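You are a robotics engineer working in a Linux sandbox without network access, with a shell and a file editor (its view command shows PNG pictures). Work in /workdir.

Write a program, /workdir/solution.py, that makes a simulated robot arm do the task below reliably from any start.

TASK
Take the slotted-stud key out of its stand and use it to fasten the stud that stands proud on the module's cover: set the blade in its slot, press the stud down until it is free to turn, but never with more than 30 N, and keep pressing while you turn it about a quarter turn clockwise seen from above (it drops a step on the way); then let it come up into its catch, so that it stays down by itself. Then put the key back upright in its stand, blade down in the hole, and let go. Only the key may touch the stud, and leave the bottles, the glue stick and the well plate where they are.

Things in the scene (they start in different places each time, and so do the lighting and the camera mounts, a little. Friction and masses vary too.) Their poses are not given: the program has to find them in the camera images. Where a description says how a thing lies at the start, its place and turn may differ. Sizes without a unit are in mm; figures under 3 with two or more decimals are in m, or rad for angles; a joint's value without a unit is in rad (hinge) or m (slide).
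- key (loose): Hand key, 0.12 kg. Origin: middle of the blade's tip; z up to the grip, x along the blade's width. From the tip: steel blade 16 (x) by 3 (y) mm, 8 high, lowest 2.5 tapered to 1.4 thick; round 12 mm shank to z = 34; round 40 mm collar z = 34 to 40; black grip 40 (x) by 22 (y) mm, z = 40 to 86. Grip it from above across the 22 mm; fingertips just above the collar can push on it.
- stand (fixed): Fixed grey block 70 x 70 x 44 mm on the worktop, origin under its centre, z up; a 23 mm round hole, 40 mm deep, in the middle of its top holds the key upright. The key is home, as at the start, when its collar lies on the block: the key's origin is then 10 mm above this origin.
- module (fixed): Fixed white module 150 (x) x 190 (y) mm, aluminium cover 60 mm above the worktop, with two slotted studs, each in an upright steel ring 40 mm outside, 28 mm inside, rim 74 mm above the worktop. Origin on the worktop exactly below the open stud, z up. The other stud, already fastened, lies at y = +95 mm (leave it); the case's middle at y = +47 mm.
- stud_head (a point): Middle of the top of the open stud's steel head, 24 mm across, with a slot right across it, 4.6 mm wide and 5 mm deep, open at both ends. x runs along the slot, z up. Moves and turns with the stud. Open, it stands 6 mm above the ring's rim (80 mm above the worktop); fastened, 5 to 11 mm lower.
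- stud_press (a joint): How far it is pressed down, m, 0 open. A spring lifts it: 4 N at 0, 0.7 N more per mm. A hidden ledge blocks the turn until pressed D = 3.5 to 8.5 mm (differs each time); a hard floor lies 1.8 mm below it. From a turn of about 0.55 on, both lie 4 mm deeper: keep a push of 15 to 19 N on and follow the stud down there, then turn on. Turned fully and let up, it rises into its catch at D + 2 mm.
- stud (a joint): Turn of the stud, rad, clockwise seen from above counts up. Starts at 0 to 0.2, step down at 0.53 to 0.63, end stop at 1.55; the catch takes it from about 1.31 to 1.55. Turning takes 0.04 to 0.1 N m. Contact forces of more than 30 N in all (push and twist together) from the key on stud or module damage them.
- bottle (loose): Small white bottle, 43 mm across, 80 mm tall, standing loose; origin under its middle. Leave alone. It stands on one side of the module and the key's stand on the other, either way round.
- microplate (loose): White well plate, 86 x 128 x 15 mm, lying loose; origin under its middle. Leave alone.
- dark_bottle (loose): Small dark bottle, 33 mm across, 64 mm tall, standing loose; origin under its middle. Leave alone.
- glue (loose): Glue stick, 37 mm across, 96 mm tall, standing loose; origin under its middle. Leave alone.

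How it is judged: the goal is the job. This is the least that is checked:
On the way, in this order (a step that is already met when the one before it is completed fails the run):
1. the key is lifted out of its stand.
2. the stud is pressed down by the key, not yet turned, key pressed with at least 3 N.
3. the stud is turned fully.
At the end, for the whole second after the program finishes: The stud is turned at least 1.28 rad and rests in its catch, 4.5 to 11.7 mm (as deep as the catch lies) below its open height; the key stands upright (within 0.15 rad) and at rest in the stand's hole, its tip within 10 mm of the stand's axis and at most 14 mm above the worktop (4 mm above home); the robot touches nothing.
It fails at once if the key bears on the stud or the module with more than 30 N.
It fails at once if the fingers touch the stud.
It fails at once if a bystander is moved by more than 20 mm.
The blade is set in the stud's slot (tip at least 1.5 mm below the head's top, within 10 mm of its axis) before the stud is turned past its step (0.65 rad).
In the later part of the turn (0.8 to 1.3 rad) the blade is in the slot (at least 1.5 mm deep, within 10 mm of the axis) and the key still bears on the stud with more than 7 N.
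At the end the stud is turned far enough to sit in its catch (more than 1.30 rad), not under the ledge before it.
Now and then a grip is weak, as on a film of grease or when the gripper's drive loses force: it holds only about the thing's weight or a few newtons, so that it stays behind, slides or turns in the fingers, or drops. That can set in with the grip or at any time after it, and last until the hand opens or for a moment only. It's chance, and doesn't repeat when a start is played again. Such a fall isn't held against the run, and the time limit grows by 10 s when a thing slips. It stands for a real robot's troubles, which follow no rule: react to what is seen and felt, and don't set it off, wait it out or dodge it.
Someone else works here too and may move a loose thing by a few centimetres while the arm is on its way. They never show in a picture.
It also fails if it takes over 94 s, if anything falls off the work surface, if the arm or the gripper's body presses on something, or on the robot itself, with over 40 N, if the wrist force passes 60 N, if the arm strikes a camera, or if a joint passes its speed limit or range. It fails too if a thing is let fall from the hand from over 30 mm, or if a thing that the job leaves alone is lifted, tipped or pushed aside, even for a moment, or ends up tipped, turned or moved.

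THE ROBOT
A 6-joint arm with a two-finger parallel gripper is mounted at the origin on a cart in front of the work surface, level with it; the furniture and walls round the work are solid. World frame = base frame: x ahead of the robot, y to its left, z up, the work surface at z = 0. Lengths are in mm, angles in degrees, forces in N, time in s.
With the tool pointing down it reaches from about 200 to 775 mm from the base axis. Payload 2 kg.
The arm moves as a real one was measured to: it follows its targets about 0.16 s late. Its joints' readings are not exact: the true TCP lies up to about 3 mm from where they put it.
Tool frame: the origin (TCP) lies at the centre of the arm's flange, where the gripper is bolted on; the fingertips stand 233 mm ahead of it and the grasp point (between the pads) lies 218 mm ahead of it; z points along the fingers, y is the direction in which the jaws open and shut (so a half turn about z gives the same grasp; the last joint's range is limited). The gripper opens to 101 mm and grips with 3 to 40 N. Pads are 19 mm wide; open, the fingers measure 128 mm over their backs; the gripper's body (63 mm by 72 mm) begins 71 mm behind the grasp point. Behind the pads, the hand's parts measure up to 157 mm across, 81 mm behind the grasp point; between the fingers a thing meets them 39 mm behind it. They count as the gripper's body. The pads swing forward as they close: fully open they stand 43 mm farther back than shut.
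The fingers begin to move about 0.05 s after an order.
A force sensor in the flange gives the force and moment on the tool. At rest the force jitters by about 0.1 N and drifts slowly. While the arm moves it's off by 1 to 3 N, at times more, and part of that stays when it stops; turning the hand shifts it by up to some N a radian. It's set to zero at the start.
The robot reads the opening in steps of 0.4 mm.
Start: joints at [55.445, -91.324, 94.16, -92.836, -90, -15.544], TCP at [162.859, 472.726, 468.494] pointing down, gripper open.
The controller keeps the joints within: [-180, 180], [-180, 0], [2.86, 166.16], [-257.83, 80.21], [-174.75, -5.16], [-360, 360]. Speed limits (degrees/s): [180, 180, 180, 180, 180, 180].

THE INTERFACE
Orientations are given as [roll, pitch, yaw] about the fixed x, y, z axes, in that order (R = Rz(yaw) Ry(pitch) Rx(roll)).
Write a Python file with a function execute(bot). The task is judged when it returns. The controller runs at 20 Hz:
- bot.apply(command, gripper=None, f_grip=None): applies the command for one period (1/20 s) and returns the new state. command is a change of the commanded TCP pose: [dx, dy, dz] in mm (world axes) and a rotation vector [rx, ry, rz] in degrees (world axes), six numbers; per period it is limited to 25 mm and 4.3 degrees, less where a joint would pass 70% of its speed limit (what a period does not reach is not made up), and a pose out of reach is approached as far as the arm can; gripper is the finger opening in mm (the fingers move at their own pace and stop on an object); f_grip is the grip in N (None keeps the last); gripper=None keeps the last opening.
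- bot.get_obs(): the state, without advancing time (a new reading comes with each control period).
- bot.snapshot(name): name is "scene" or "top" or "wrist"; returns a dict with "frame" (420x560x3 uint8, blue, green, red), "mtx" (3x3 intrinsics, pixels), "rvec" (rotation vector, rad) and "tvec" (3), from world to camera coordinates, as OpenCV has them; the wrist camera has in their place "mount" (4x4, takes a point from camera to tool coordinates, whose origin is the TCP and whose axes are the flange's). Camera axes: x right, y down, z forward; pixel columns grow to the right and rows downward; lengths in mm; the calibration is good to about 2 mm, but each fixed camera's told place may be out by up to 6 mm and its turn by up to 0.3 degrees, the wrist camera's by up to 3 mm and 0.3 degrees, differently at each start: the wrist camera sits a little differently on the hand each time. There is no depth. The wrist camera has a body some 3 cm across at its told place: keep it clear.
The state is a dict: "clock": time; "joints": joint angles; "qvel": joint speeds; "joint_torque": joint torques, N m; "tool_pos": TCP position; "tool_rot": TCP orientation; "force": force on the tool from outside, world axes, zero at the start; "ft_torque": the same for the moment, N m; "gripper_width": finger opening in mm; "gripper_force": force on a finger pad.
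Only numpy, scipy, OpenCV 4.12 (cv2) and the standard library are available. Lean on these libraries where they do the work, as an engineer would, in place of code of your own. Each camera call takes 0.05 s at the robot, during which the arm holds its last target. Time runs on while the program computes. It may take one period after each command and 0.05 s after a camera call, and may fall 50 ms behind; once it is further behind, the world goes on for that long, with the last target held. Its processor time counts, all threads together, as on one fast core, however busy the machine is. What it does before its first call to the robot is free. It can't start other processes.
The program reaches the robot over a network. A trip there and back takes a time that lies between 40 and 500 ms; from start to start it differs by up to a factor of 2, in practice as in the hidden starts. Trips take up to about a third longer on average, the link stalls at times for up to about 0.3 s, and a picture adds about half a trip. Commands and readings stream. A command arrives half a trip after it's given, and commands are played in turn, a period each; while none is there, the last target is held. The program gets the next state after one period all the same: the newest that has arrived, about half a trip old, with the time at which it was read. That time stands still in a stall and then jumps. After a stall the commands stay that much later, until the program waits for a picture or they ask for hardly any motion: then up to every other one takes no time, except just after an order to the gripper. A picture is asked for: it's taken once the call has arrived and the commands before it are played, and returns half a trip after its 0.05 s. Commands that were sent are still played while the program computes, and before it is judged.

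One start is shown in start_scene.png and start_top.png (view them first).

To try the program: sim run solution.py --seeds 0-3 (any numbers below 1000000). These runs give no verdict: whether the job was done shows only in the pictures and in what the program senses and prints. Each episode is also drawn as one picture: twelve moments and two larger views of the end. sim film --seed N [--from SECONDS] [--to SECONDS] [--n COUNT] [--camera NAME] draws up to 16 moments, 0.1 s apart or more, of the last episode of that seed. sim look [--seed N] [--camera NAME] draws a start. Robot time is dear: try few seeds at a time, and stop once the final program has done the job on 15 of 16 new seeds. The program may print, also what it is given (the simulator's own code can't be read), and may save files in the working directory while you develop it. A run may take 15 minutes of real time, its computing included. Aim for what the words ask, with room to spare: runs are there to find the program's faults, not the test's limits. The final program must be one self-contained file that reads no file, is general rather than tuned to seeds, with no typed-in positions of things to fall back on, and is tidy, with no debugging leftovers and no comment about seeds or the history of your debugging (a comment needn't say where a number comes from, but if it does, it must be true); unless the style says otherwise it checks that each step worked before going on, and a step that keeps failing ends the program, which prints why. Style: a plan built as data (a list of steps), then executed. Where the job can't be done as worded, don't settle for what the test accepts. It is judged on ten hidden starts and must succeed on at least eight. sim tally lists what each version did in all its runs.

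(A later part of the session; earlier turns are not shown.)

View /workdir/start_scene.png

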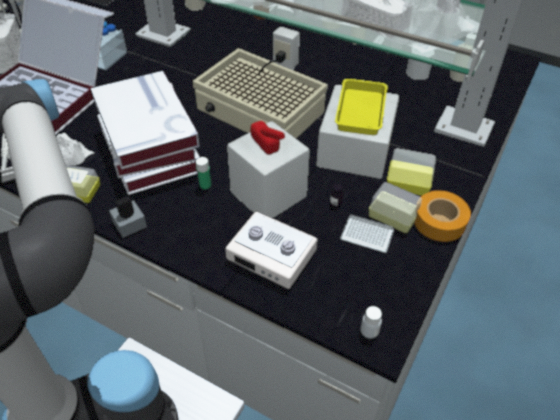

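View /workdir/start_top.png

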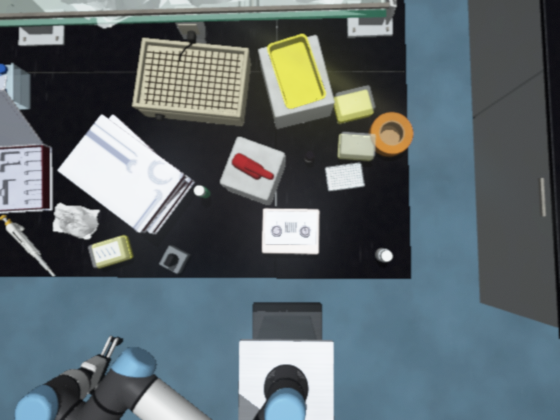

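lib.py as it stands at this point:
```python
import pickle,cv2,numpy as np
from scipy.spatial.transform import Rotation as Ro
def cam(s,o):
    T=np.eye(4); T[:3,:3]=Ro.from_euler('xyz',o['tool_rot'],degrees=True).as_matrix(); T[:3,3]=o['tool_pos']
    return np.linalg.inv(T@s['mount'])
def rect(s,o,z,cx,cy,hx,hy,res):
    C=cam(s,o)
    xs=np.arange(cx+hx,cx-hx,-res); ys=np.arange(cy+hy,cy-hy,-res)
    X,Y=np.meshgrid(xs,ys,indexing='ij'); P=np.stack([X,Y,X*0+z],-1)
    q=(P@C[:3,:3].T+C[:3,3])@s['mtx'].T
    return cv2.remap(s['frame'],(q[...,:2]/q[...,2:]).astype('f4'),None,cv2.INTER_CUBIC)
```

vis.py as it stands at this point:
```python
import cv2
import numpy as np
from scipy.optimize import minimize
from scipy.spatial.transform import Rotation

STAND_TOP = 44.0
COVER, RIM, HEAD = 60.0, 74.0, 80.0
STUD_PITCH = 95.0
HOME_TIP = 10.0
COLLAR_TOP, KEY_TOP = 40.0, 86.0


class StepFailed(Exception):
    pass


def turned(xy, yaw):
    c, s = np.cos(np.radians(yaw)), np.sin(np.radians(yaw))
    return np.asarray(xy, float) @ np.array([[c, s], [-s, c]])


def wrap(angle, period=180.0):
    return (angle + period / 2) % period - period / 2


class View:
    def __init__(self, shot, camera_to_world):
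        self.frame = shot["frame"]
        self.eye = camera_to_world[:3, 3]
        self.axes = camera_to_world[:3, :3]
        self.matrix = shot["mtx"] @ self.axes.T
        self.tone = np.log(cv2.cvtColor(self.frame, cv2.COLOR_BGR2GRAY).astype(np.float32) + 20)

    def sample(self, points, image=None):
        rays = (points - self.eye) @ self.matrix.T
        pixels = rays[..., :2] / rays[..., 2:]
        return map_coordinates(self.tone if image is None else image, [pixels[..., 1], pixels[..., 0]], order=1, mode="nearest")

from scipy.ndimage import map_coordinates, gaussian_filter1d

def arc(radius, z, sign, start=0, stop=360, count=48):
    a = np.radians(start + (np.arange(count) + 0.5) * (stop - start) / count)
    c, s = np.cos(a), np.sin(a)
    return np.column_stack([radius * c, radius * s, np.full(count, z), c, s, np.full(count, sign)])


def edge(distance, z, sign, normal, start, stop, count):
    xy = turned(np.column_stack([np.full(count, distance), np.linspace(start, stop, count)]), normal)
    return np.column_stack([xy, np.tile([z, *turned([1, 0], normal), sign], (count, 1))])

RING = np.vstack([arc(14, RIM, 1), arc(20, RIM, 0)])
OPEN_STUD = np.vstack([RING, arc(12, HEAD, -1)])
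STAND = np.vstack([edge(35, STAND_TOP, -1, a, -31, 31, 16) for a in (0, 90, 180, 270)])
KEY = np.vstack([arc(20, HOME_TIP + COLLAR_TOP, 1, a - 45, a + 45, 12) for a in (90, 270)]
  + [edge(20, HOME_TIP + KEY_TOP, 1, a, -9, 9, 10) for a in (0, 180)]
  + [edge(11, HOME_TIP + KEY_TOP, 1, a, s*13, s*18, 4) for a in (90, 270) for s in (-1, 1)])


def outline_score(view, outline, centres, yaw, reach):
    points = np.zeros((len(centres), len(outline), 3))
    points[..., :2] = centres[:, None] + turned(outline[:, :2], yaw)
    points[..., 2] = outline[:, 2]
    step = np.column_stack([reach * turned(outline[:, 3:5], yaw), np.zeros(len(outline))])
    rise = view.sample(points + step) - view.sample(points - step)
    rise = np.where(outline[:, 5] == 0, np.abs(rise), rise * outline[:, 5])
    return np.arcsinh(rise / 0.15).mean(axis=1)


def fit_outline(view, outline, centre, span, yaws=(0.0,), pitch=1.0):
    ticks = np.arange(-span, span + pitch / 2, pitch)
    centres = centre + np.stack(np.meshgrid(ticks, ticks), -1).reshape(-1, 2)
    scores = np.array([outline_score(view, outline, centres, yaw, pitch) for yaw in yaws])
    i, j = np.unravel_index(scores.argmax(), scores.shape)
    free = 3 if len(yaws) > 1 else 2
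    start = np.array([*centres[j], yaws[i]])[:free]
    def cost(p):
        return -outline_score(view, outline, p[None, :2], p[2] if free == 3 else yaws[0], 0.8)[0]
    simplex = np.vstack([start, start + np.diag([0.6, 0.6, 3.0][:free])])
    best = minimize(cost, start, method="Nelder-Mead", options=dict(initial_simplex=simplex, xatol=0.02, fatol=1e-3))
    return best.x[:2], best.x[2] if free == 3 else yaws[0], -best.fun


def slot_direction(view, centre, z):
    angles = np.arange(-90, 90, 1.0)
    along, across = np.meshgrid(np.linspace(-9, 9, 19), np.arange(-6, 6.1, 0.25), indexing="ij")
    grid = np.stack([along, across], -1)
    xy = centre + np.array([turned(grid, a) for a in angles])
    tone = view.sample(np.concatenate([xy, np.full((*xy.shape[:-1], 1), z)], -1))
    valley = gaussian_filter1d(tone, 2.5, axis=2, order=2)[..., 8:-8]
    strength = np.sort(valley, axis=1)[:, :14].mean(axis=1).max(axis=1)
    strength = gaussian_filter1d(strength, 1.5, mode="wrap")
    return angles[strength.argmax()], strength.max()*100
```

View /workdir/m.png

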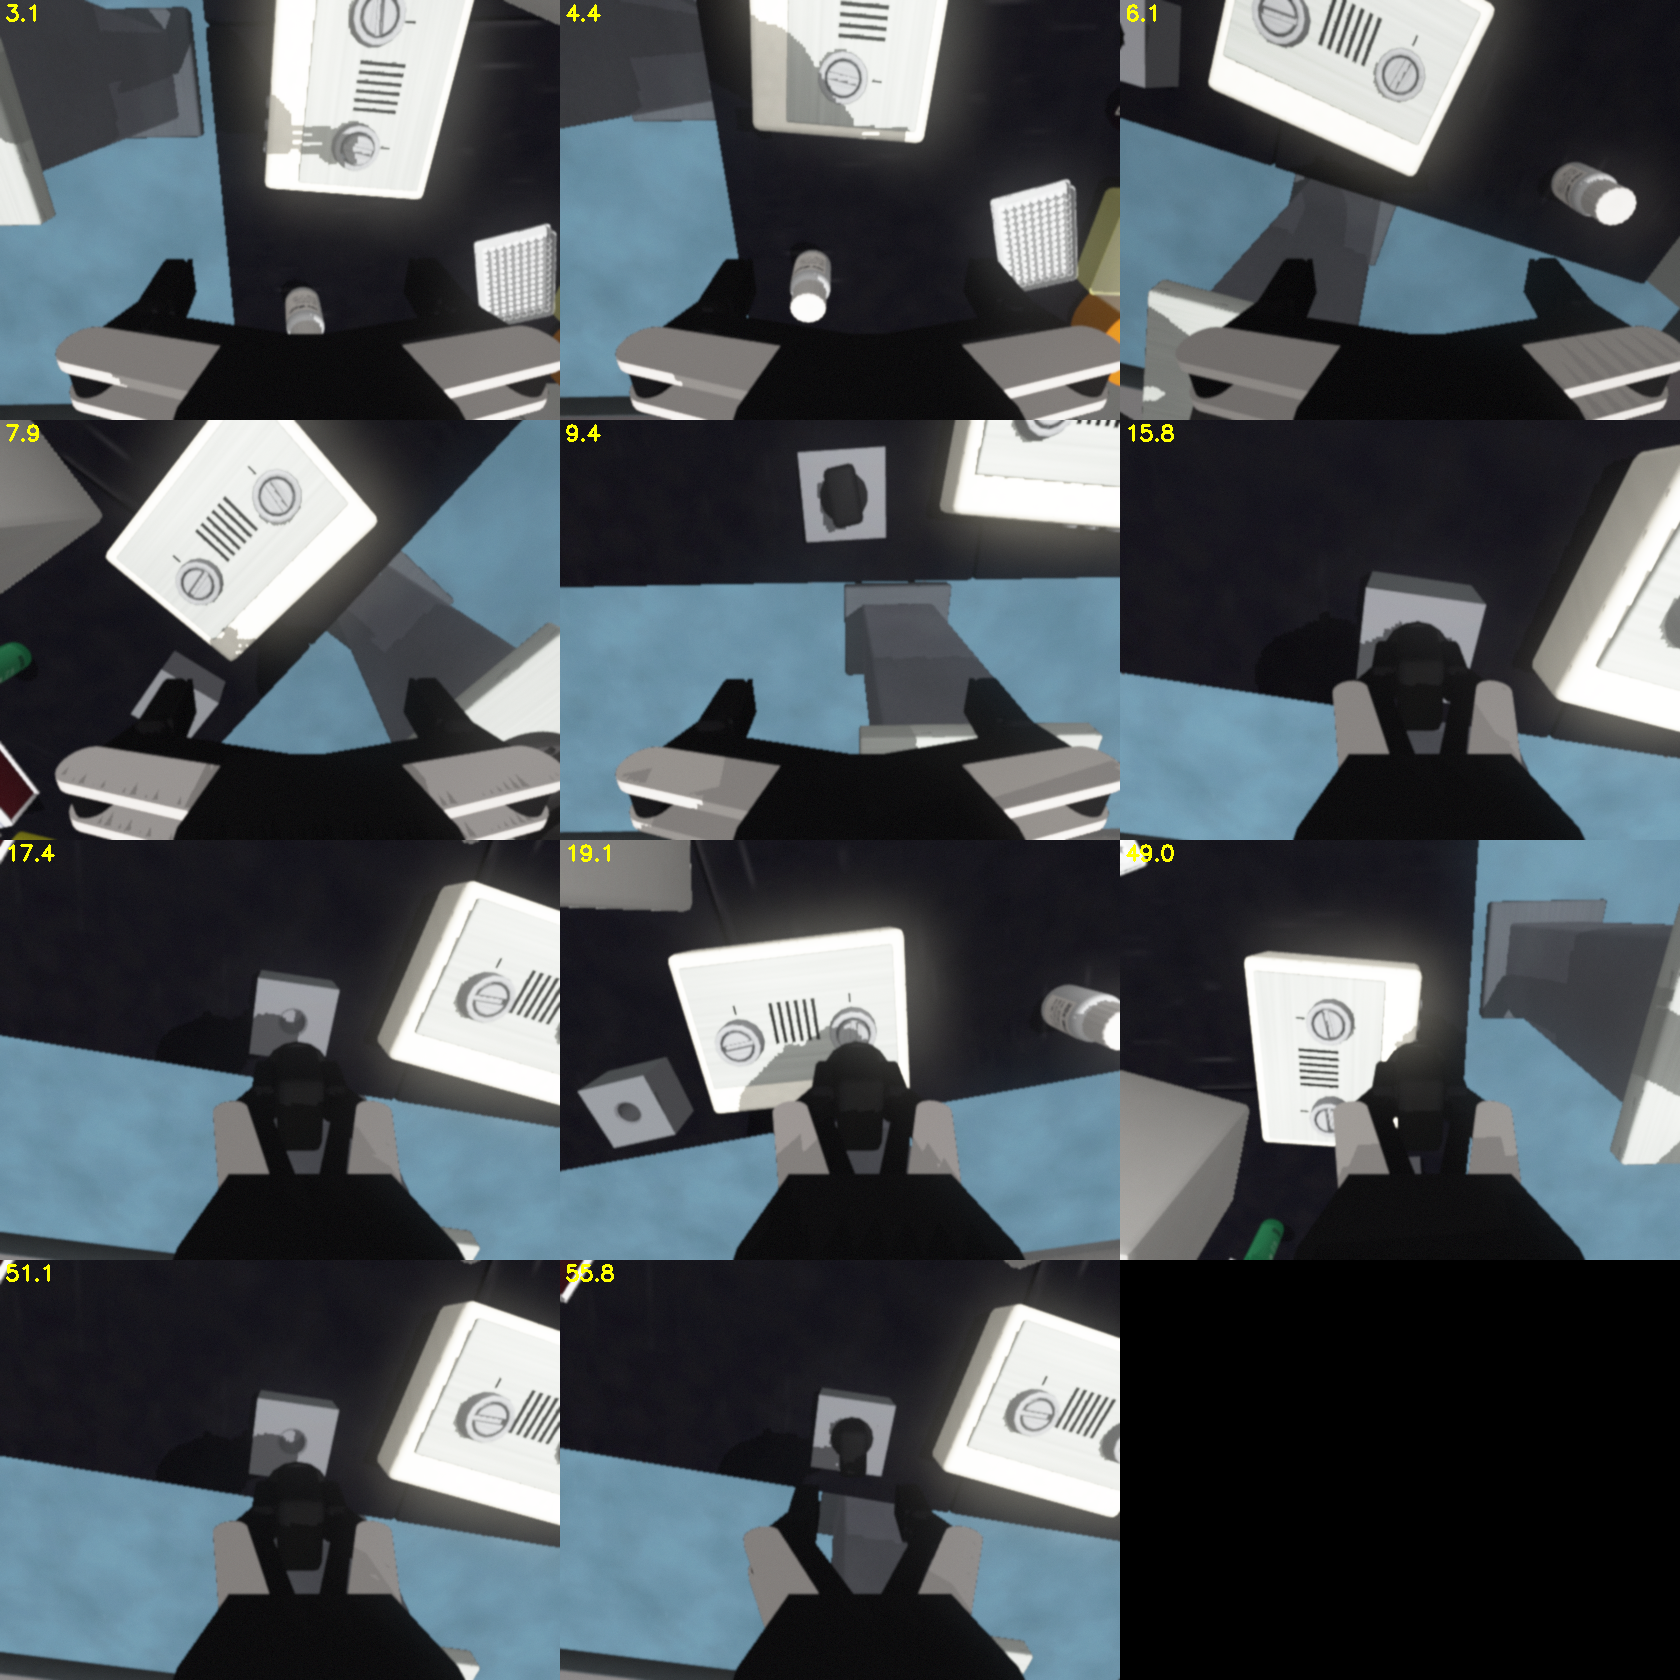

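```bash
cd /workdir; python3 -c "
from lib import *
L,S=pickle.load(open('d/run_487ae694.pkl','rb'))
a=[rect(S[i][1],S[i][2],z,489,-61,24,24,.1) for i,z in((1,80),(3,80),(9,73))]
cv2.imwrite('m.png',np.hstack(a))"; sim film --seed 1 --from 47 --to 50 --n 4 --camera wrist
```

View /workdir/m.png

```text
picture: /workdir/pics/part_0_1.png
```

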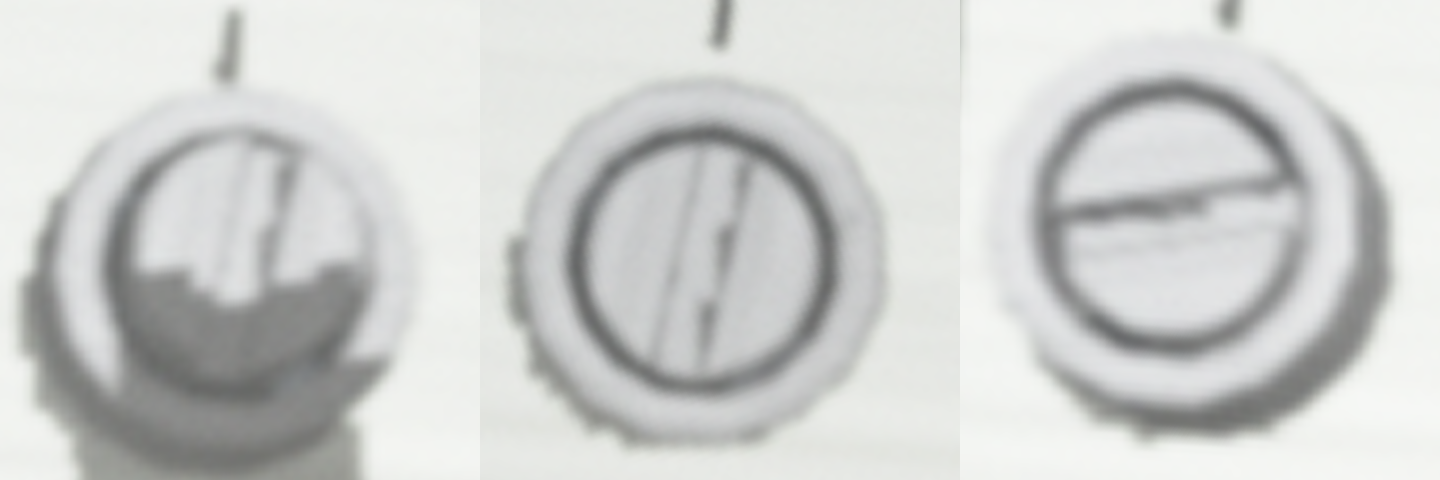

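```bash
cd /workdir; cat > solution.py <<'E'
"""Fasten the module's open stud with the slotted key, then put the key back in its stand.

The top camera finds the module and the stand roughly, the wrist camera measures them, and the
force sensor guides everything done in contact. The job is the list PLAN at the end of the file.
Units are mm, degrees, N and s. A stud or blade "angle" counts clockwise from the module's x axis.
"""
from collections import Counter, deque, namedtuple

import cv2
import numpy as np
from scipy.ndimage import gaussian_filter1d, map_coordinates
from scipy.optimize import minimize
from scipy.spatial.transform import Rotation

# The things.
STAND_TOP, HOME_TIP = 44.0, 10.0
COLLAR_BOTTOM, COLLAR_TOP, KEY_TOP, GRIP_WIDTH = 34.0, 40.0, 86.0, 22.0
COVER, RIM, HEAD, SLOT_DEPTH, STUD_PITCH = 60.0, 74.0, 80.0, 5.0, 95.0
SPRING_PRELOAD, SPRING_RATE = 4.0, 0.7
SHALLOWEST_FLOOR, DEEPEST_FLOOR, STEP_DROP = 5.3, 14.3, 4.0

# The robot.
RATE = 20
FINGERTIPS = 233.0
ARM_STIFFNESS = 17.0        # N per mm by which the arm falls short of its target
CONTACT_STIFFNESS = 8.5     # N per mm of target, with the key against something hard
TIP_LEVER = 0.37            # sensed N m per N of side force on the blade
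GRIP_FORCE = 40.0

# The job.
SURVEY_HEIGHT = 395.0       # of the flange
CARRY_HEIGHT = 110.0        # of the blade's tip
WIDE, LOOSE, SHUT = 44.0, 27.0, 0.0
PUSH = 16.0
SLOW_ANGLE, PAST_STEP_ANGLE, FULL_ANGLE = 32.0, 47.0, 89.0  # of the blade; the stud lags by its play
TURN_SPEED = 14.0
TWIST_LIMIT = 0.22          # N m
SLIDE_LIMIT = 2.0
TRIES = 4


class StepFailed(Exception):
    """A step's check did not pass."""


class KeyLost(StepFailed):
    """The key is not in the hand, or not where it should stand."""


def require(condition, reason):
    if not condition:
        raise StepFailed(reason)


def turned(xy, yaw):
    """Turn 2-D points anticlockwise about the origin."""
    c, s = np.cos(np.radians(yaw)), np.sin(np.radians(yaw))
    return np.asarray(xy, float) @ np.array([[c, s], [-s, c]])


def wrap(angle):
    """The direction of a line, between -90 and 90."""
    return (angle + 90) % 180 - 90


def at_height(xy, z):
    return np.concatenate([xy, np.full((*np.shape(xy)[:-1], 1), z)], axis=-1)


# ---------------------------------------------------------------- vision

class View:
    """A picture that can be sampled at points of the world."""

    def __init__(self, shot, eye, axes):
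        self.frame, self.eye = shot["frame"], eye
        self.matrix = shot["mtx"] @ axes.T
        # On a log scale an edge is as strong in shadow as in light.
        self.tone = np.log(cv2.cvtColor(self.frame, cv2.COLOR_BGR2GRAY).astype(np.float32) + 20)

    def sample(self, points, image=None):
        rays = (points - self.eye) @ self.matrix.T
        rows, columns = rays[..., 1] / rays[..., 2], rays[..., 0] / rays[..., 2]
        return map_coordinates(self.tone if image is None else image, [rows, columns], order=1, mode="nearest")


def module_pattern(x, y):
    rings = np.hypot(x, abs(y) - STUD_PITCH / 2) < 19
    return ((abs(x) < 75) & (abs(y) < 95)) - 0.3 * rings


def stand_pattern(x, y):
    return 1.0 * ((abs(x) < 35) & (abs(y) < 35) & (np.hypot(x, y) > 21))


def match_pattern(view, image, pattern, z, radius, yaws, pitch):
    """Centre, yaw and correlation of a pattern's best match in the space ahead of the robot."""
    ground = np.stack(np.meshgrid(np.arange(100, 900, pitch), np.arange(-800, 800, pitch), indexing="ij"), -1)
    plan = view.sample(at_height(ground, z), image)
    half = int(radius / pitch)
    ticks = np.arange(-half, half + 1) * pitch
    patch = np.stack(np.meshgrid(ticks, ticks, indexing="ij"), -1)
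    scores = []
    for yaw in yaws:
        template = pattern(*np.moveaxis(turned(patch, -yaw), -1, 0)).astype(np.float32)
        scores.append(cv2.matchTemplate(plan, cv2.GaussianBlur(template, (0, 0), 2.5 / pitch), cv2.TM_CCOEFF_NORMED))
    k, i, j = np.unravel_index(np.argmax(scores), np.shape(scores))
    return ground[i + half, j + half], yaws[k], scores[k][i, j]


# An outline's rows are x, y, z, the outward normal (x, y) and the sign of the change in
# brightness along it (0: either).
def arc(radius, z, sign, start=0, stop=360, count=48):
    angles = np.radians(start + (np.arange(count) + 0.5) * (stop - start) / count)
    c, s = np.cos(angles), np.sin(angles)
    return np.column_stack([radius * c, radius * s, np.full(count, z), c, s, np.full(count, sign)])


def edge(distance, z, sign, normal, start, stop, count):
    xy = turned(np.column_stack([np.full(count, distance), np.linspace(start, stop, count)]), normal)
    return np.column_stack([xy, np.tile([z, *turned([1, 0], normal), sign], (count, 1))])


RING = np.vstack([arc(14, RIM, 1), arc(20, RIM, 0)])
OPEN_STUD = np.vstack([RING, arc(12, HEAD, -1)])
STAND = np.vstack([edge(35, STAND_TOP, -1, side, -31, 31, 16) for side in (0, 90, 180, 270)])
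KEY_AT_HOME = np.vstack(
    [arc(20, HOME_TIP + COLLAR_TOP, 1, side - 45, side + 45, 12) for side in (90, 270)]
    + [edge(20, HOME_TIP + KEY_TOP, 1, side, -9, 9, 10) for side in (0, 180)]
    + [edge(11, HOME_TIP + KEY_TOP, 1, side, 13 * end, 18 * end, 4) for side in (90, 270) for end in (-1, 1)])

Fit = namedtuple("Fit", "xy yaw score")


def outline_score(view, outline, centres, yaw, reach):
    """How well the picture's edges follow the outline, placed at each of the centres."""
    points = at_height(centres[:, None] + turned(outline[:, :2], yaw), 0.0)
    points[..., 2] = outline[:, 2]
    outward = at_height(reach * turned(outline[:, 3:5], yaw), 0.0)
    rise = view.sample(points + outward) - view.sample(points - outward)
    rise = np.where(outline[:, 5] == 0, abs(rise), rise * outline[:, 5])
    return np.arcsinh(rise / 0.15).mean(axis=1)


def fit_outline(view, outline, near, span, yaws=(0.0,), pitch=1.0):
    """Search a grid round `near`, then refine. The yaw is fitted if several are offered."""
    ticks = np.arange(-span, span + pitch / 2, pitch)
    centres = near + np.stack(np.meshgrid(ticks, ticks), -1).reshape(-1, 2)
    scores = np.array([outline_score(view, outline, centres, yaw, pitch) for yaw in yaws])
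    i, j = np.unravel_index(scores.argmax(), scores.shape)
    pose = np.array([*centres[j], yaws[i]])
    axes = np.diag([0.6, 0.6, 3.0])[:3 if len(yaws) > 1 else 2]

    def cost(change):
        x, y, yaw = pose + change @ axes
        return -outline_score(view, outline, np.array([[x, y]]), yaw, 0.8)[0]

    simplex = np.vstack([np.zeros(len(axes)), np.eye(len(axes))])
    best = minimize(cost, simplex[0], method="Nelder-Mead", options={"initial_simplex": simplex, "xatol": 0.03})
    pose += best.x @ axes
    return Fit(pose[:2], pose[2], -best.fun)


def slot_strength(view, centre, z, yaws):
    """For each yaw, how clearly a dark line runs that way across a stud's head."""
    grid = np.stack(np.meshgrid(np.linspace(-9, 9, 19), np.arange(-6, 6.1, 0.25), indexing="ij"), -1)
    tone = view.sample(at_height(centre + np.array([turned(grid, yaw) for yaw in yaws]), z))
    valley = gaussian_filter1d(tone, 2.5, axis=2, order=2)[..., 8:-8]
    # Leaving out the strongest quarter keeps a blot of shadow from passing for a line.
    strength = np.sort(valley, axis=1)[:, :14].mean(axis=1).max(axis=1)
    return gaussian_filter1d(strength, 1.5)


# ---------------------------------------------------------------- robot

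class Arm:
    """The commanded pose and the latest readings, with moves built on them."""

    def __init__(self, bot):
        self.bot = bot
        self.state = bot.get_obs()
        self.pos = np.array(self.state["tool_pos"], float)
        self.rot = Rotation.from_euler("xyz", self.state["tool_rot"], degrees=True)
        self.mount = np.array(bot.snapshot("wrist")["mount"], float)
        self.opening = None
        self.holding = False
        self.weak_since = None      # the reading at which the grip's force was first seen to fail
        self.wrenches = deque(maxlen=6)
        self.zero = np.zeros(6)

    @property
    def yaw(self):
        return self.rot.as_euler("xyz", degrees=True)[2]

    @property
    def seen_height(self):
        return self.state["tool_pos"][2]

    @property
    def wrench(self):
        """Force and moment since the last tare, lightly smoothed."""
        return np.mean(list(self.wrenches)[-2:], axis=0) - self.zero

    @property
    def push(self):
        return self.wrench[2]

    def read(self, state):
        self.state = state
        self.wrenches.append(np.concatenate([state["force"], state["ft_torque"]]))
        if self.holding and state["gripper_width"] < GRIP_WIDTH - 8:
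            self.holding = False
            raise KeyLost("the key has left the fingers")
        if self.holding and state["gripper_force"] < GRIP_FORCE / 2 and self.weak_since is None:
            self.weak_since = state

    def tick(self, shift=(0, 0, 0), spin=(0, 0, 0)):
        self.pos = self.pos + shift
        self.rot = Rotation.from_rotvec(spin, degrees=True) * self.rot
        self.read(self.bot.apply([*shift, *spin], gripper=self.opening, f_grip=GRIP_FORCE))

    def hold(self, periods):
        for _ in range(periods):
            self.tick()

    def move(self, pos, yaw=None, speed=300.0):
        """Move in a straight line, easing in and out; `yaw` sets the hand pointing down."""
        rot = self.rot if yaw is None else Rotation.from_euler("xyz", [180, 0, yaw], degrees=True)
        shift, spin = pos - self.pos, (rot * self.rot.inv()).as_rotvec(degrees=True)
        periods = int(RATE * max(np.linalg.norm(shift) / speed, np.linalg.norm(spin) / 80)) + 1
        shares = np.convolve(np.ones(periods), np.ones(min(periods, 7)))
        for share in shares / shares.sum():
            self.tick(shift * share, spin * share)

    def move_z(self, z, speed=120.0):
        self.move(at_height(self.pos[:2], z), speed=speed)

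    def look(self, settle=9):
        """Come to rest and take a wrist picture. Readings are up to date when it returns."""
        self.hold(settle)
        shot = self.bot.snapshot("wrist")
        self.wrenches.clear()
        self.read(self.bot.get_obs())
        tool = Rotation.from_euler("xyz", self.state["tool_rot"], degrees=True).as_matrix()
        return View(shot, self.state["tool_pos"] + tool @ self.mount[:3, 3], tool @ self.mount[:3, :3])

    def look_from(self, xy, yaw):
        """Take a picture with the camera straight above `xy`."""
        self.move(at_height(xy - turned(self.mount[:2, 3] * [1, -1], yaw), SURVEY_HEIGHT), yaw)
        return self.look()

    def look_from_top(self):
        shot = self.bot.snapshot("top")
        axes = cv2.Rodrigues(np.asarray(shot["rvec"], float))[0].T
        return View(shot, -axes @ np.ravel(shot["tvec"]), axes)

    def tare(self):
        self.hold(3)
        self.zero = np.mean(self.wrenches, axis=0)

    def height_for(self, push):
        """The target height at which something hard, met here and now, would give this push."""
        return self.seen_height - self.push / ARM_STIFFNESS - (push - self.push) / CONTACT_STIFFNESS

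    def feel_down(self, touched, lowest, ceiling=20.0):
        """Go down until `touched()`, and say if that came about above `lowest`.

        The target never leads the last reading by more than would give the force `ceiling`,
        so the force stays bounded however late the readings are.
        """
        for _ in range(12 * RATE):
            if touched():
                return True
            if self.seen_height < lowest:
                break
            self.tick((0, 0, np.clip(self.height_for(ceiling) - self.pos[2], -0.5, 0.5)))
        return False

    def grip(self):
        self.opening = SHUT
        view = self.look(settle=8)
        if self.state["gripper_force"] < GRIP_FORCE / 2:
            view = self.look(settle=4)
        self.holding, self.weak_since = True, None
        return view

    def release(self, opening):
        self.holding, self.opening = False, opening
        self.hold(7)


class Job:
    """What the steps have found out so far."""

    def __init__(self, bot):
        self.arm = Arm(bot)
        self.failures = Counter()
        self.module = self.stand = self.key = None  # Fits; the module's is centred on the open stud
        self.slot_angle = None
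        self.hang = None            # flange height less tip height, with the key well seated
        self.collar_mark = None     # where the collar then shows, in the hand's frame
        self.slide = 0.0            # how far the key hangs lower than that
        self.first_floor = None     # depth of the stud on its floor before the step
        self.fastened = False

    @property
    def blade_angle(self):
        return self.module.yaw - self.arm.yaw

    @property
    def depth(self):
        """How far the stud is pressed down, while the blade bears on the bottom of the slot."""
        return HEAD - SLOT_DEPTH + self.hang - self.arm.seen_height

    @property
    def spring_force(self):
        return SPRING_PRELOAD + SPRING_RATE * self.depth

    def flange_height(self, tip):
        return tip + self.hang + self.slide


# ---------------------------------------------------------------- the key in the hand

def collar_in_hand(job, view):
    """Where the edge of the collar that faces the camera shows, in the hand's frame."""
    arm = job.arm
    rim = arc(20, arm.seen_height - job.hang + COLLAR_BOTTOM, 1, -50, 50, 24)
    axis = np.asarray(arm.state["tool_pos"][:2])
    fit = fit_outline(view, rim, axis + turned([4, 0], arm.yaw), 10, [arm.yaw])
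    print("DBG collar", arm.state["clock"], turned(fit.xy - axis, -arm.yaw), fit.score)
    if fit.score < 0.8:
        arm.holding = False
        raise KeyLost("the key's collar does not show in the hand")
    return turned(fit.xy - axis, -arm.yaw)


def key_has_slipped(job):
    """Look at the key in the hand, note how far it has slid, and say if it needs a new grip."""
    arm = job.arm
    shift = (collar_in_hand(job, arm.look()) - job.collar_mark)[0]
    ahead, below = arm.mount[0, 3] - 20 - job.collar_mark[0], job.hang - COLLAR_BOTTOM - arm.mount[2, 3]
    slide = below * shift / (ahead - shift)
    job.slide = slide if slide > SLIDE_LIMIT else 0.0
    slipped = abs(slide) > SLIDE_LIMIT or arm.weak_since is not None
    if slipped:
        print(f"weak grip: the key has slid {slide:.1f} mm, finger force {arm.state['gripper_force']:.0f} N")
    return slipped


def regrip_in_slot(job, rest_depth):
    """With the key standing in the slot, loosen the fingers, bring them to the collar and grip again."""
    arm = job.arm
    arm.release(LOOSE)
    job.slide = 0.0
    arm.move_z(job.flange_height(HEAD - SLOT_DEPTH - rest_depth), speed=60)
    arm.grip()


# ---------------------------------------------------------------- pressing and turning

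def keep_pushing(job, turn=0.0):
    """One period of turning clockwise, while holding the push and yielding to side forces."""
    arm = job.arm
    _, _, push, roll, pitch, _ = arm.wrench
    sideways = np.clip(0.004 * np.array([-pitch, roll]) / TIP_LEVER, -0.03, 0.03)
    if np.linalg.norm(arm.pos[:2] + sideways - job.module.xy) > 3:
        sideways = np.zeros(2)
    arm.tick((*sideways, np.clip(0.005 * (push - PUSH), -0.02, 0.1)), (0, 0, -turn))


def check_turning(job):
    """Stop turning, and take the twist off, if the grip gives way or the stud jams."""
    arm = job.arm
    if arm.weak_since is not None:
        arm.move(arm.pos, arm.weak_since["tool_rot"][2])
        arm.move_z(arm.height_for(job.spring_force), speed=20)
        arm.release(LOOSE)
        arm.grip()
        raise StepFailed("the grip went weak while turning")
    if abs(arm.wrench[5]) > TWIST_LIMIT:
        arm.move(arm.pos, arm.state["tool_rot"][2] + 3)
        arm.look()
        raise StepFailed("the stud jams")


def press_to_floor(job):
    arm = job.arm
    lowest = job.flange_height(HEAD - SLOT_DEPTH - DEEPEST_FLOOR - 2.5)
    require(arm.feel_down(lambda: arm.push > job.spring_force + 3.5, lowest), "the stud meets no floor")
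    arm.move_z(arm.height_for(PUSH), speed=10)
    arm.look(settle=6)
    for _ in range(4 * RATE):
        if abs(arm.push - PUSH) < 1:
            return
        keep_pushing(job)
    raise StepFailed("the push does not settle")


def is_past_step(job):
    return job.depth > job.first_floor + STEP_DROP - 1.2 and job.blade_angle > SLOW_ANGLE


# ---------------------------------------------------------------- steps

def locate_things(job):
    view = job.arm.look_from_top()
    whiteness = view.frame.min(axis=2).astype(np.float32)
    job.module = Fit(*match_pattern(view, whiteness, module_pattern, COVER, 115, np.arange(-90, 90, 5.0), 4.0))
    job.stand = Fit(*match_pattern(view, np.sqrt(whiteness), stand_pattern, STAND_TOP, 48, np.arange(-45, 45, 10.0), 3.0))
    print("DBG", job.module, job.stand)
    require(job.module.score > 0.72, "the module does not show in the top picture")
    require(job.stand.score > 0.62, "the stand does not show in the top picture")


def line_yaw(open_stud, other_stud):
    """The module's yaw, from the places of its studs."""
    dx, dy = other_stud - open_stud
    require(abs(np.hypot(dx, dy) - STUD_PITCH) < 5, "the two studs do not show at their distance")
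    return np.degrees(np.arctan2(-dx, dy))


def measure_stud(job):
    """Pick the open stud by its slot, then view it from straight above with the hand turned three ways.

    An error in the camera's mount turns with the hand while the stud stays, so both can be solved for.
    """
    arm = job.arm
    middle, yaw = job.module.xy, job.module.yaw
    view = arm.look_from(middle + turned([-45, 60], yaw), yaw + 70)
    studs = [fit_outline(view, RING, middle + turned([0, side * STUD_PITCH / 2], yaw), 18).xy for side in (-1, 1)]
    angles = np.arange(-6.0, 18.0)
    facing = line_yaw(*studs)
    openness = [slot_strength(view, stud, HEAD, facing - angles).max()
                - slot_strength(view, stud, RIM, facing - angles - 76).max() for stud in studs]
    stud, other = studs if openness[0] >= openness[1] else studs[::-1]
    strength = slot_strength(view, stud, HEAD, facing - angles)
    print("DBG", studs, facing, np.array(openness) * 100, angles[strength.argmax()])

    rows, sightings = [], []
    for turn in (70, 0, -70):
        view = arm.look_from(stud, facing + turn)
        fit = fit_outline(view, OPEN_STUD, stud, 9)
        require(fit.score > 0.4, "the open stud does not show")
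        rows.append(np.hstack([np.eye(2), -turned(np.diag([1, -1]), arm.yaw).T]))
        sightings.append(fit.xy)
        strength += slot_strength(view, fit.xy, HEAD, facing - angles)
        print("DBG", fit, angles[slot_strength(view, fit.xy, HEAD, facing - angles).argmax()])
        if turn == 0:
            facing += wrap(line_yaw(fit.xy, fit_outline(view, RING, other, 9).xy) - facing) / 2
    rows, sightings = np.vstack(rows), np.hstack(sightings)
    solution = np.linalg.lstsq(rows, sightings, rcond=None)[0]
    misfit = abs(rows @ solution - sightings).max()
    require(misfit < 0.7, "the views of the stud disagree")
    arm.mount[:2, 3] += solution[2:]
    job.module = Fit(solution[:2], facing, fit.score)
    job.slot_angle = np.clip(angles[strength.argmax()], 1.0, 10.5)
    print("DBG", solution, misfit, facing, job.slot_angle, arm.state["clock"])


def find_key(job):
    """Measure the stand, and the key standing in it, from straight above."""
    view = job.arm.look_from(job.stand.xy, 0.0)
    stand = fit_outline(view, STAND, job.stand.xy, 18, job.stand.yaw + np.arange(-10, 11, 5), 1.5)
    require(stand.score > 0.6, "the stand does not show")
    job.stand = stand
    job.key = fit_outline(view, KEY_AT_HOME, stand.xy, 6, np.arange(-90, 90, 10.0))
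    print("DBG", job.stand, job.key)
    if job.key.score < 0.9:
        raise KeyLost("the key does not stand in its stand")


def grip_key(job):
    """Come down round the grip, feel for the collar with the fingertips, and close just above it."""
    arm = job.arm
    on_collar = HOME_TIP + COLLAR_TOP + FINGERTIPS
    arm.opening = WIDE
    arm.move(at_height(job.key.xy, on_collar + 70), wrap(job.key.yaw))
    arm.move_z(on_collar + 5)
    arm.opening = LOOSE
    arm.look(settle=6)
    arm.tare()
    touched = arm.feel_down(lambda: arm.push > 3, on_collar - 8, ceiling=16)
    arm.move_z(arm.seen_height + arm.push / 20 + 0.8, speed=20)
    job.hang, job.slide = arm.pos[2] - HOME_TIP, 0.0
    view = arm.grip()
    print("DBG hang", job.hang, arm.state["gripper_width"], arm.state["gripper_force"])
    if not touched or abs(arm.state["gripper_width"] - GRIP_WIDTH) > 2.5 or arm.state["gripper_force"] < GRIP_FORCE / 2:
        let_go(job)
        raise StepFailed("the fingers have no firm hold of the grip")
    job.collar_mark = collar_in_hand(job, view)


def lift_key(job):
    """Raise the key within its hole, see that it has come along, and lift it clear."""
    arm = job.arm
    arm.move_z(job.flange_height(HOME_TIP + 20))
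    if key_has_slipped(job):
        arm.move_z(job.flange_height(HOME_TIP + 1))
        let_go(job)
        raise StepFailed("the key does not come along")
    arm.move_z(job.flange_height(CARRY_HEIGHT), speed=200)


def set_blade(job):
    """Lower the blade into the slot. On the head it would meet the spring 5 mm early."""
    arm = job.arm
    yaw = job.module.yaw - job.slot_angle
    aside = (0.0, 1.5, -1.5, 0.0)[job.failures[set_blade]]
    place = job.module.xy + turned([0, aside], yaw)
    arm.move(at_height(place, arm.pos[2]), yaw)
    arm.move_z(job.flange_height(HEAD + 18))
    slipped = key_has_slipped(job)
    arm.tare()
    arm.move_z(job.flange_height(HEAD + 2), speed=100)
    arm.move_z(job.flange_height(HEAD - 3.2), speed=20)
    arm.look(settle=6)
    print("DBG set", arm.wrench, arm.state["clock"])
    if arm.push > 3.2:
        arm.move_z(job.flange_height(HEAD + 18))
        raise StepFailed("the blade misses the slot")
    if slipped or arm.weak_since is not None:
        arm.move_z(job.flange_height(HEAD - SLOT_DEPTH), speed=20)
        regrip_in_slot(job, 0.0)


def press_stud(job):
    arm = job.arm
    if job.first_floor is None:
        arm.move_z(job.flange_height(HEAD - SLOT_DEPTH - SHALLOWEST_FLOOR + 0.5), speed=15)
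    press_to_floor(job)
    if job.first_floor is None:
        job.first_floor = job.depth
    print("DBG floor", job.depth, arm.wrench, arm.seen_height - arm.pos[2], arm.state["clock"])


def turn_over_step(job):
    """Turn until the floor falls away, slowly where that can happen, and follow the stud down."""
    arm = job.arm
    while not is_past_step(job):
        while arm.push > (PUSH + job.spring_force) / 2:
            check_turning(job)
            seen_angle = job.module.yaw - arm.state["tool_rot"][2]
            require(seen_angle < PAST_STEP_ANGLE, "the stud does not drop at its step")
            allowed = max(SLOW_ANGLE, seen_angle + 2.5) - job.blade_angle
            keep_pushing(job, np.clip(allowed, 0, TURN_SPEED / RATE))
        print("DBG drop", job.module.yaw - arm.state["tool_rot"][2], job.blade_angle, arm.state["clock"])
        press_to_floor(job)
        print("DBG floor", job.depth, arm.state["clock"])


def turn_fully(job):
    goal = FULL_ANGLE + 2.5 * job.failures[let_up]
    while job.blade_angle < goal - 0.01:
        check_turning(job)
        keep_pushing(job, min(goal - job.blade_angle, TURN_SPEED / RATE))
    for _ in range(2 * RATE):
        check_turning(job)
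        if job.module.yaw - job.arm.state["tool_rot"][2] > goal - 0.5:
            break
        keep_pushing(job)
    require(job.arm.push > job.spring_force - 2, "the key no longer bears on the stud")


def let_up(job):
    """Under the ledge the stud can follow the key up by 1.8 mm only, into its catch by 3.8 mm."""
    arm = job.arm
    floor = job.depth
    arm.move_z(arm.seen_height + 3.2, speed=8)
    arm.look(settle=7)
    print("DBG catch", arm.wrench, job.spring_force, arm.state["clock"])
    require(arm.push > 3, "the stud does not rise into its catch")
    job.fastened, job.catch_depth = True, floor - 4.4


def withdraw_blade(job):
    """Lift the blade within the slot, see that the key has come along, and lift it clear."""
    arm = job.arm
    arm.move_z(job.flange_height(HEAD - SLOT_DEPTH - job.catch_depth + 10), speed=30)
    if key_has_slipped(job):
        arm.move_z(job.flange_height(HEAD - SLOT_DEPTH - job.catch_depth), speed=40)
        regrip_in_slot(job, job.catch_depth)
        raise StepFailed("the key does not come along")
    arm.move_z(job.flange_height(CARRY_HEIGHT), speed=200)


def lower_key(job):
    """Bring the key over the stand and lower it until its collar lies on the block."""
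    arm = job.arm
    arm.move(at_height(job.stand.xy, arm.pos[2]), wrap(job.key.yaw))
    arm.move_z(job.flange_height(STAND_TOP + 20), speed=200)
    key_has_slipped(job)
    arm.tare()
    arm.move_z(job.flange_height(STAND_TOP + 1))
    if arm.feel_down(lambda: arm.push > 6, job.flange_height(STAND_TOP - 3), ceiling=26):
        arm.move_z(job.flange_height(STAND_TOP + 20))
        raise StepFailed("the blade misses the stand's hole")
    arm.move_z(job.flange_height(HOME_TIP + 2), speed=80)
    arm.feel_down(lambda: arm.push > 4, job.flange_height(HOME_TIP - 1.5), ceiling=14)
    print("DBG home", arm.wrench, arm.seen_height - job.hang, arm.state["clock"])


def let_go(job):
    job.arm.release(WIDE)
    job.arm.move_z(SURVEY_HEIGHT, speed=200)


def inspect_stud(job):
    """See that the slot has been left lying the fastened way."""
    view = job.arm.look_from(job.module.xy + turned([-70, 0], job.module.yaw), job.module.yaw)
    ring = fit_outline(view, RING, job.module.xy, 6)
    angles = np.arange(-10.0, 110.0)
    angle = angles[slot_strength(view, ring.xy, HEAD - job.catch_depth, job.module.yaw - angles).argmax()]
    require(angle > 74, f"the slot lies at only {angle:.0f} degrees")
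    print(f"the stud rests {job.catch_depth:.1f} mm down, turned {np.radians(angle):.2f} rad")


# ---------------------------------------------------------------- plan

Step = namedtuple("Step", "name action retry_from")

PLAN = [
    Step("locate the module and the stand", locate_things, locate_things),
    Step("measure the open stud", measure_stud, measure_stud),
    Step("find the key", find_key, find_key),
    Step("grip the key", grip_key, find_key),
    Step("lift the key out", lift_key, find_key),
    Step("set the blade in the slot", set_blade, set_blade),
    Step("press the stud down", press_stud, press_stud),
    Step("turn it over its step", turn_over_step, press_stud),
    Step("turn it fully", turn_fully, press_stud),
    Step("let it up into its catch", let_up, press_stud),
    Step("withdraw the blade", withdraw_blade, withdraw_blade),
    Step("lower the key into its stand", lower_key, lower_key),
    Step("let go", let_go, let_go),
    Step("see that the key is home", find_key, find_key),
    Step("see that the stud is fastened", inspect_stud, inspect_stud),
]


def execute(bot):
    job = Job(bot)
    actions = [step.action for step in PLAN]
    index = 0
    while index < len(PLAN):
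        step = PLAN[index]
        try:
            step.action(job)
            index += 1
        except StepFailed as failure:
            print(f"{job.arm.state['clock']:.1f} s, {step.name}: {failure}")
            job.failures[step.action] += 1
            if job.failures[step.action] >= TRIES or isinstance(failure, KeyLost):
                print(f"giving up: could not {step.name}")
                job.arm.look(); job.arm.look_from_top(); bot.snapshot("scene")
                return
            index = index - actions[index::-1].index(step.retry_from)
    print("done")
E
cat > go.sh <<'E'
cat solution.py $2 rec.py > dev.py; sim run dev.py --seeds $1
E
sh go.sh 2-5
```

```text
seed 2: ran (50.83 s, 0.23 s of it while the program computed)
  peaks (forces smoothed over 0.04 s; joint_speed as a share of its limit): {'wrist_N': 21.76, 'joint_speed': 0.6}
  printed:
    DBG Fit(xy=array([564., -56.]), yaw=-25.0, score=0.97297156) Fit(xy=array([ 526., -326.]), yaw=-15.0, score=0.8483919)
    DBG [array([ 538.78, -102.39]), array([575.53, -14.58])] -22.710431737101533 [ 0.46 -1.05] 12.0
    DBG Fit(xy=array([ 537.47, -102.  ]), yaw=0.0, score=1.4893383220824585) 10.0
    DBG Fit(xy=array([536.14, -98.95]), yaw=0.0, score=1.4923427891572567) 10.0
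    DBG Fit(xy=array([538.65, -96.79]), yaw=0.0, score=1.317252489388593) 8.0
    DBG [538.99 -99.6    2.82  -0.49] 0.05519867263433298 -22.683757990177572 10.0 8.5583
    DBG Fit(xy=array([ 520.79, -326.4 ]), yaw=-19.04864667360683, score=2.349985965645258) Fit(xy=array([ 520.88, -326.32]), yaw=-24.400479124183256, score=1.8961170564277683)
    DBG hang 271.5269651212633 21.0 35.67252738866955
    DBG collar 14.9583 [-1.32 -1.28] 2.429316199278261
    DBG collar 15.925 [-1.47 -1.26] 2.379690994660621
    DBG collar 18.55 [-1.79 -1.07] 2.889586497550193
    DBG set [ 0.31 -0.04 -0.19 -0.    0.01  0.01] 20.0583
    DBG floor 10.387555557374299 [-3.32  0.75 15.44  0.53  1.33  0.01] 0.9677256528788689 22.8833
    DBG drop 33.58055436108192 35.679707444591955 24.9833
    DBG floor 14.305008914975929 29.05
    DBG catch [ 0.19  1.04  9.56 -0.19 -0.09  0.06] 11.250161015496143 34.7917
    DBG collar 36.1 [-1.6  -1.15] 2.76013262353661
    DBG collar 38.9167 [-1.53 -0.9 ] 2.4187520764589343
    DBG home [-2.49  1.81  6.03  0.64  0.69 -0.02] 9.922060482945255 41.9583
    DBG Fit(xy=array([ 520.73, -326.14]), yaw=-18.927707661348514, score=2.3329028625992225) Fit(xy=array([ 520.46, -326.59]), yaw=-24.275131944528432, score=1.7875003795207511)
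    46.5 s, see that the stud is fastened: the slot lies at only 0 degrees
    47.2 s, see that the stud is fastened: the slot lies at only 0 degrees
    47.9 s, see that the stud is fastened: the slot lies at only 0 degrees
    48.5 s, see that the stud is fastened: the slot lies at only 0 degrees
    giving up: could not see that the stud is fastened
    d/run_e2699932.pkl
seed 3: ran (47.51 s, 0.19 s of it while the program computed)
  peaks (forces smoothed over 0.04 s; joint_speed as a share of its limit): {'wrist_N': 24.36, 'joint_speed': 0.49}
  printed:
    DBG Fit(xy=array([596., -72.]), yaw=-35.0, score=0.95887244) Fit(xy=array([511., 205.]), yaw=-25.0, score=0.91918314)
    DBG [array([ 572.05, -104.8 ]), array([621.57, -24.82])] -31.761385745087264 [ 0.09 -1.71] 12.0
    DBG Fit(xy=array([ 570.04, -105.25]), yaw=0.0, score=1.425595086459602) 12.0
    DBG Fit(xy=array([ 570.62, -104.63]), yaw=0.0, score=1.4076751556796454) 12.0
    DBG Fit(xy=array([ 571.65, -105.19]), yaw=0.0, score=1.4323785600693244) 13.0
    DBG [ 570.82 -105.51    0.52    0.69] 0.11423406146514026 -31.764702711037 10.5 8.275
    DBG Fit(xy=array([510.66, 211.3 ]), yaw=-21.61646564518918, score=1.775554604746697) Fit(xy=array([509.34, 211.37]), yaw=-28.609277227487222, score=1.0471041535830734)
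    DBG hang 271.29023453305626 21.375 35.40900819003582
    DBG collar 14.6333 [-0.5  -1.85] 2.348748561031366
    DBG collar 15.5667 [-0.53 -1.92] 2.321485900991335
    DBG collar 18.4333 [-0.65 -1.81] 2.4303646578092915
    DBG set [-0.45  0.32 -0.12 -0.01  0.01  0.  ] 19.9167
    DBG floor 7.6305829841392665 [-3.69  1.45 15.13  0.48  1.21  0.01] 1.075939055016363 22.65
    DBG drop 34.41888617157994 36.42385753782865 24.6917
    DBG floor 11.61081854128065 28.2167
    DBG catch [-1.02  0.06  7.64 -0.29 -0.3   0.06] 9.370920075602935 33.6667
    DBG collar 34.9583 [-0.53 -2.01] 2.3861153958996373
    DBG collar 37.8583 [-0.56 -1.87] 2.2984604569326046
    DBG home [-2.22 -0.38  5.62 -0.17  0.79 -0.02] 9.952969216268627 40.6583
    DBG Fit(xy=array([510.67, 211.36]), yaw=-21.822857332247004, score=2.208030145370933) Fit(xy=array([511.57, 210.64]), yaw=-28.98151100233679, score=1.7612362138705673)
    44.9 s, see that the stud is fastened: the slot lies at only -1 degrees
    45.6 s, see that the stud is fastened: the slot lies at only -1 degrees
    the stud rests 7.3 mm down, turned 1.59 rad
    done
    d/run_1d9881c7.pkl
seed 4: ran (52.64 s, 0.4 s of it while the program computed)
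  peaks (forces smoothed over 0.04 s; joint_speed as a share of its limit): {'wrist_N': 24.42, 'joint_speed': 0.5}
  printed:
    DBG Fit(xy=array([524.,  20.]), yaw=-15.0, score=0.96249044) Fit(xy=array([481., 298.]), yaw=25.0, score=0.9399167)
    DBG [array([518.95, -27.23]), array([540.21,  64.92])] -12.995113752510383 [ 0.96 -1.41] 11.0
    DBG Fit(xy=array([516.88, -28.1 ]), yaw=0.0, score=1.2519217041503714) 10.0
    DBG Fit(xy=array([517.5 , -27.18]), yaw=0.0, score=1.2014645255692196) 10.0
    DBG Fit(xy=array([518.55, -27.56]), yaw=0.0, score=1.237082332785715) 10.0
    DBG [517.81 -28.11   0.49   0.81] 0.03897480605839121 -13.176825298045022 10.0 8.3167
    DBG Fit(xy=array([482.22, 295.27]), yaw=27.694030810056564, score=2.4585332244926477) Fit(xy=array([482.02, 295.26]), yaw=19.415971865284558, score=1.7210114794894698)
    DBG hang 271.295841931534 21.0 36.84221631433957
    DBG collar 14.8667 [-0.21 -1.8 ] 2.458823990791666
    DBG collar 15.8417 [-0.09 -1.65] 2.153649138987626
    DBG collar 18.7667 [-0.3  -1.47] 2.2462209900354027
    DBG set [ 0.25  0.23 -0.24  0.01 -0.    0.02] 20.2917
    DBG floor 10.272835607379534 [-3.47  1.22 15.99  0.39  1.49  0.01] 0.9154243977720853 23.125
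    DBG drop 33.34353071035551 35.396622799066144 25.1833
    DBG floor 10.840001783449225 27.1083
    DBG drop 37.367766499399835 39.341805696619055 27.5083
    DBG floor 14.19937423288684 30.7333
    DBG catch [ 4.   -1.29  9.41 -0.28 -0.14  0.02] 11.196943231330891 36.1167
    DBG collar 37.5917 [-0.05 -1.87] 2.1301384610683844
    DBG collar 40.85 [-0.07 -1.66] 1.999179188508687
    DBG home [-2.16 -0.59  4.61 -0.27  0.72 -0.01] 9.997683622322313 43.8667
    DBG Fit(xy=array([482.15, 295.14]), yaw=27.62720221382686, score=2.466873989563569) Fit(xy=array([482.23, 295.07]), yaw=19.94490576414856, score=1.7413547117159456)
    48.3 s, see that the stud is fastened: the slot lies at only 0 degrees
    49.0 s, see that the stud is fastened: the slot lies at only 0 degrees
    49.7 s, see that the stud is fastened: the slot lies at only 0 degrees
    50.4 s, see that the stud is fastened: the slot lies at only 0 degrees
    giving up: could not see that the stud is fastened
    d/run_06bef1b6.pkl
seed 5: ran (52.63 s, 0.38 s of it while the program computed)
  peaks (forces smoothed over 0.04 s; joint_speed as a share of its limit): {'wrist_N': 20.13, 'joint_speed': 0.55}
  printed:
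    DBG Fit(xy=array([556.,  28.]), yaw=-10.0, score=0.8955306) Fit(xy=array([ 505., -362.]), yaw=-15.0, score=0.92774326)
    DBG [array([551.37, -14.98]), array([567.79,  78.53])] -9.956063901967632 [ 1.24 -1.39] 6.0
    DBG Fit(xy=array([550.36, -15.24]), yaw=0.0, score=1.3995383444966443) 4.0
    DBG Fit(xy=array([550.17, -17.06]), yaw=0.0, score=1.4999046355902392) 6.0
    DBG Fit(xy=array([548.75, -17.74]), yaw=0.0, score=1.5606196949938342) 5.0
    DBG [549.04 -16.2   -1.4   -0.62] 0.14740247913221083 -10.029615043802359 5.0 8.5833
    DBG Fit(xy=array([ 505.86, -362.77]), yaw=-14.25041487163255, score=2.3578814078641464) Fit(xy=array([ 505.07, -362.2 ]), yaw=-12.886282899168545, score=1.4144359679506697)
    DBG hang 271.4186837876967 21.0 37.18675520222632
    DBG collar 15.5917 [ 0.29 -1.16] 2.5856609308185363
    DBG collar 16.5833 [ 0.23 -1.1 ] 2.4895854065650784
    DBG collar 19.6167 [ 0.06 -1.09] 2.686180662622298
    DBG set [-0.38 -0.07  0.17  0.    0.04  0.01] 21.1667
    DBG floor 9.213841741970725 [-4.56  1.19 15.16  0.31  1.48  0.03] 0.9905471969985911 23.8333
    DBG drop 33.423591613567304 35.58394197970551 26.2917
    DBG floor 13.150876346439645 30.275
    DBG catch [-1.1  -3.22  8.86 -0.42 -0.14 -0.04] 10.443508547325967 35.925
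    DBG collar 37.4667 [ 0.3  -1.02] 2.5260232558983415
    DBG collar 40.4167 [ 0.22 -1.04] 2.334748859410007
    DBG home [-1.64  1.97  4.67  0.52  0.53  0.  ] 10.044741801489806 43.4583
    DBG Fit(xy=array([ 505.87, -362.66]), yaw=-14.309359045231037, score=2.3106403066483274) Fit(xy=array([ 507.72, -363.12]), yaw=-12.294439897362615, score=1.2869429288675434)
    48.1 s, see that the stud is fastened: the slot lies at only 0 degrees
    48.8 s, see that the stud is fastened: the slot lies at only 0 degrees
    49.5 s, see that the stud is fastened: the slot lies at only 0 degrees
    50.1 s, see that the stud is fastened: the slot lies at only 0 degrees
    giving up: could not see that the stud is fastened
    d/run_dc830cbb.pkl
seed 2 drawn, picture: /workdir/pics/film_7_2.png
seed 3 drawn, picture: /workdir/pics/film_7_3.png
seed 4 drawn, picture: /workdir/pics/film_7_4.png
seed 5 drawn, picture: /workdir/pics/film_7_5.png
4 run
```

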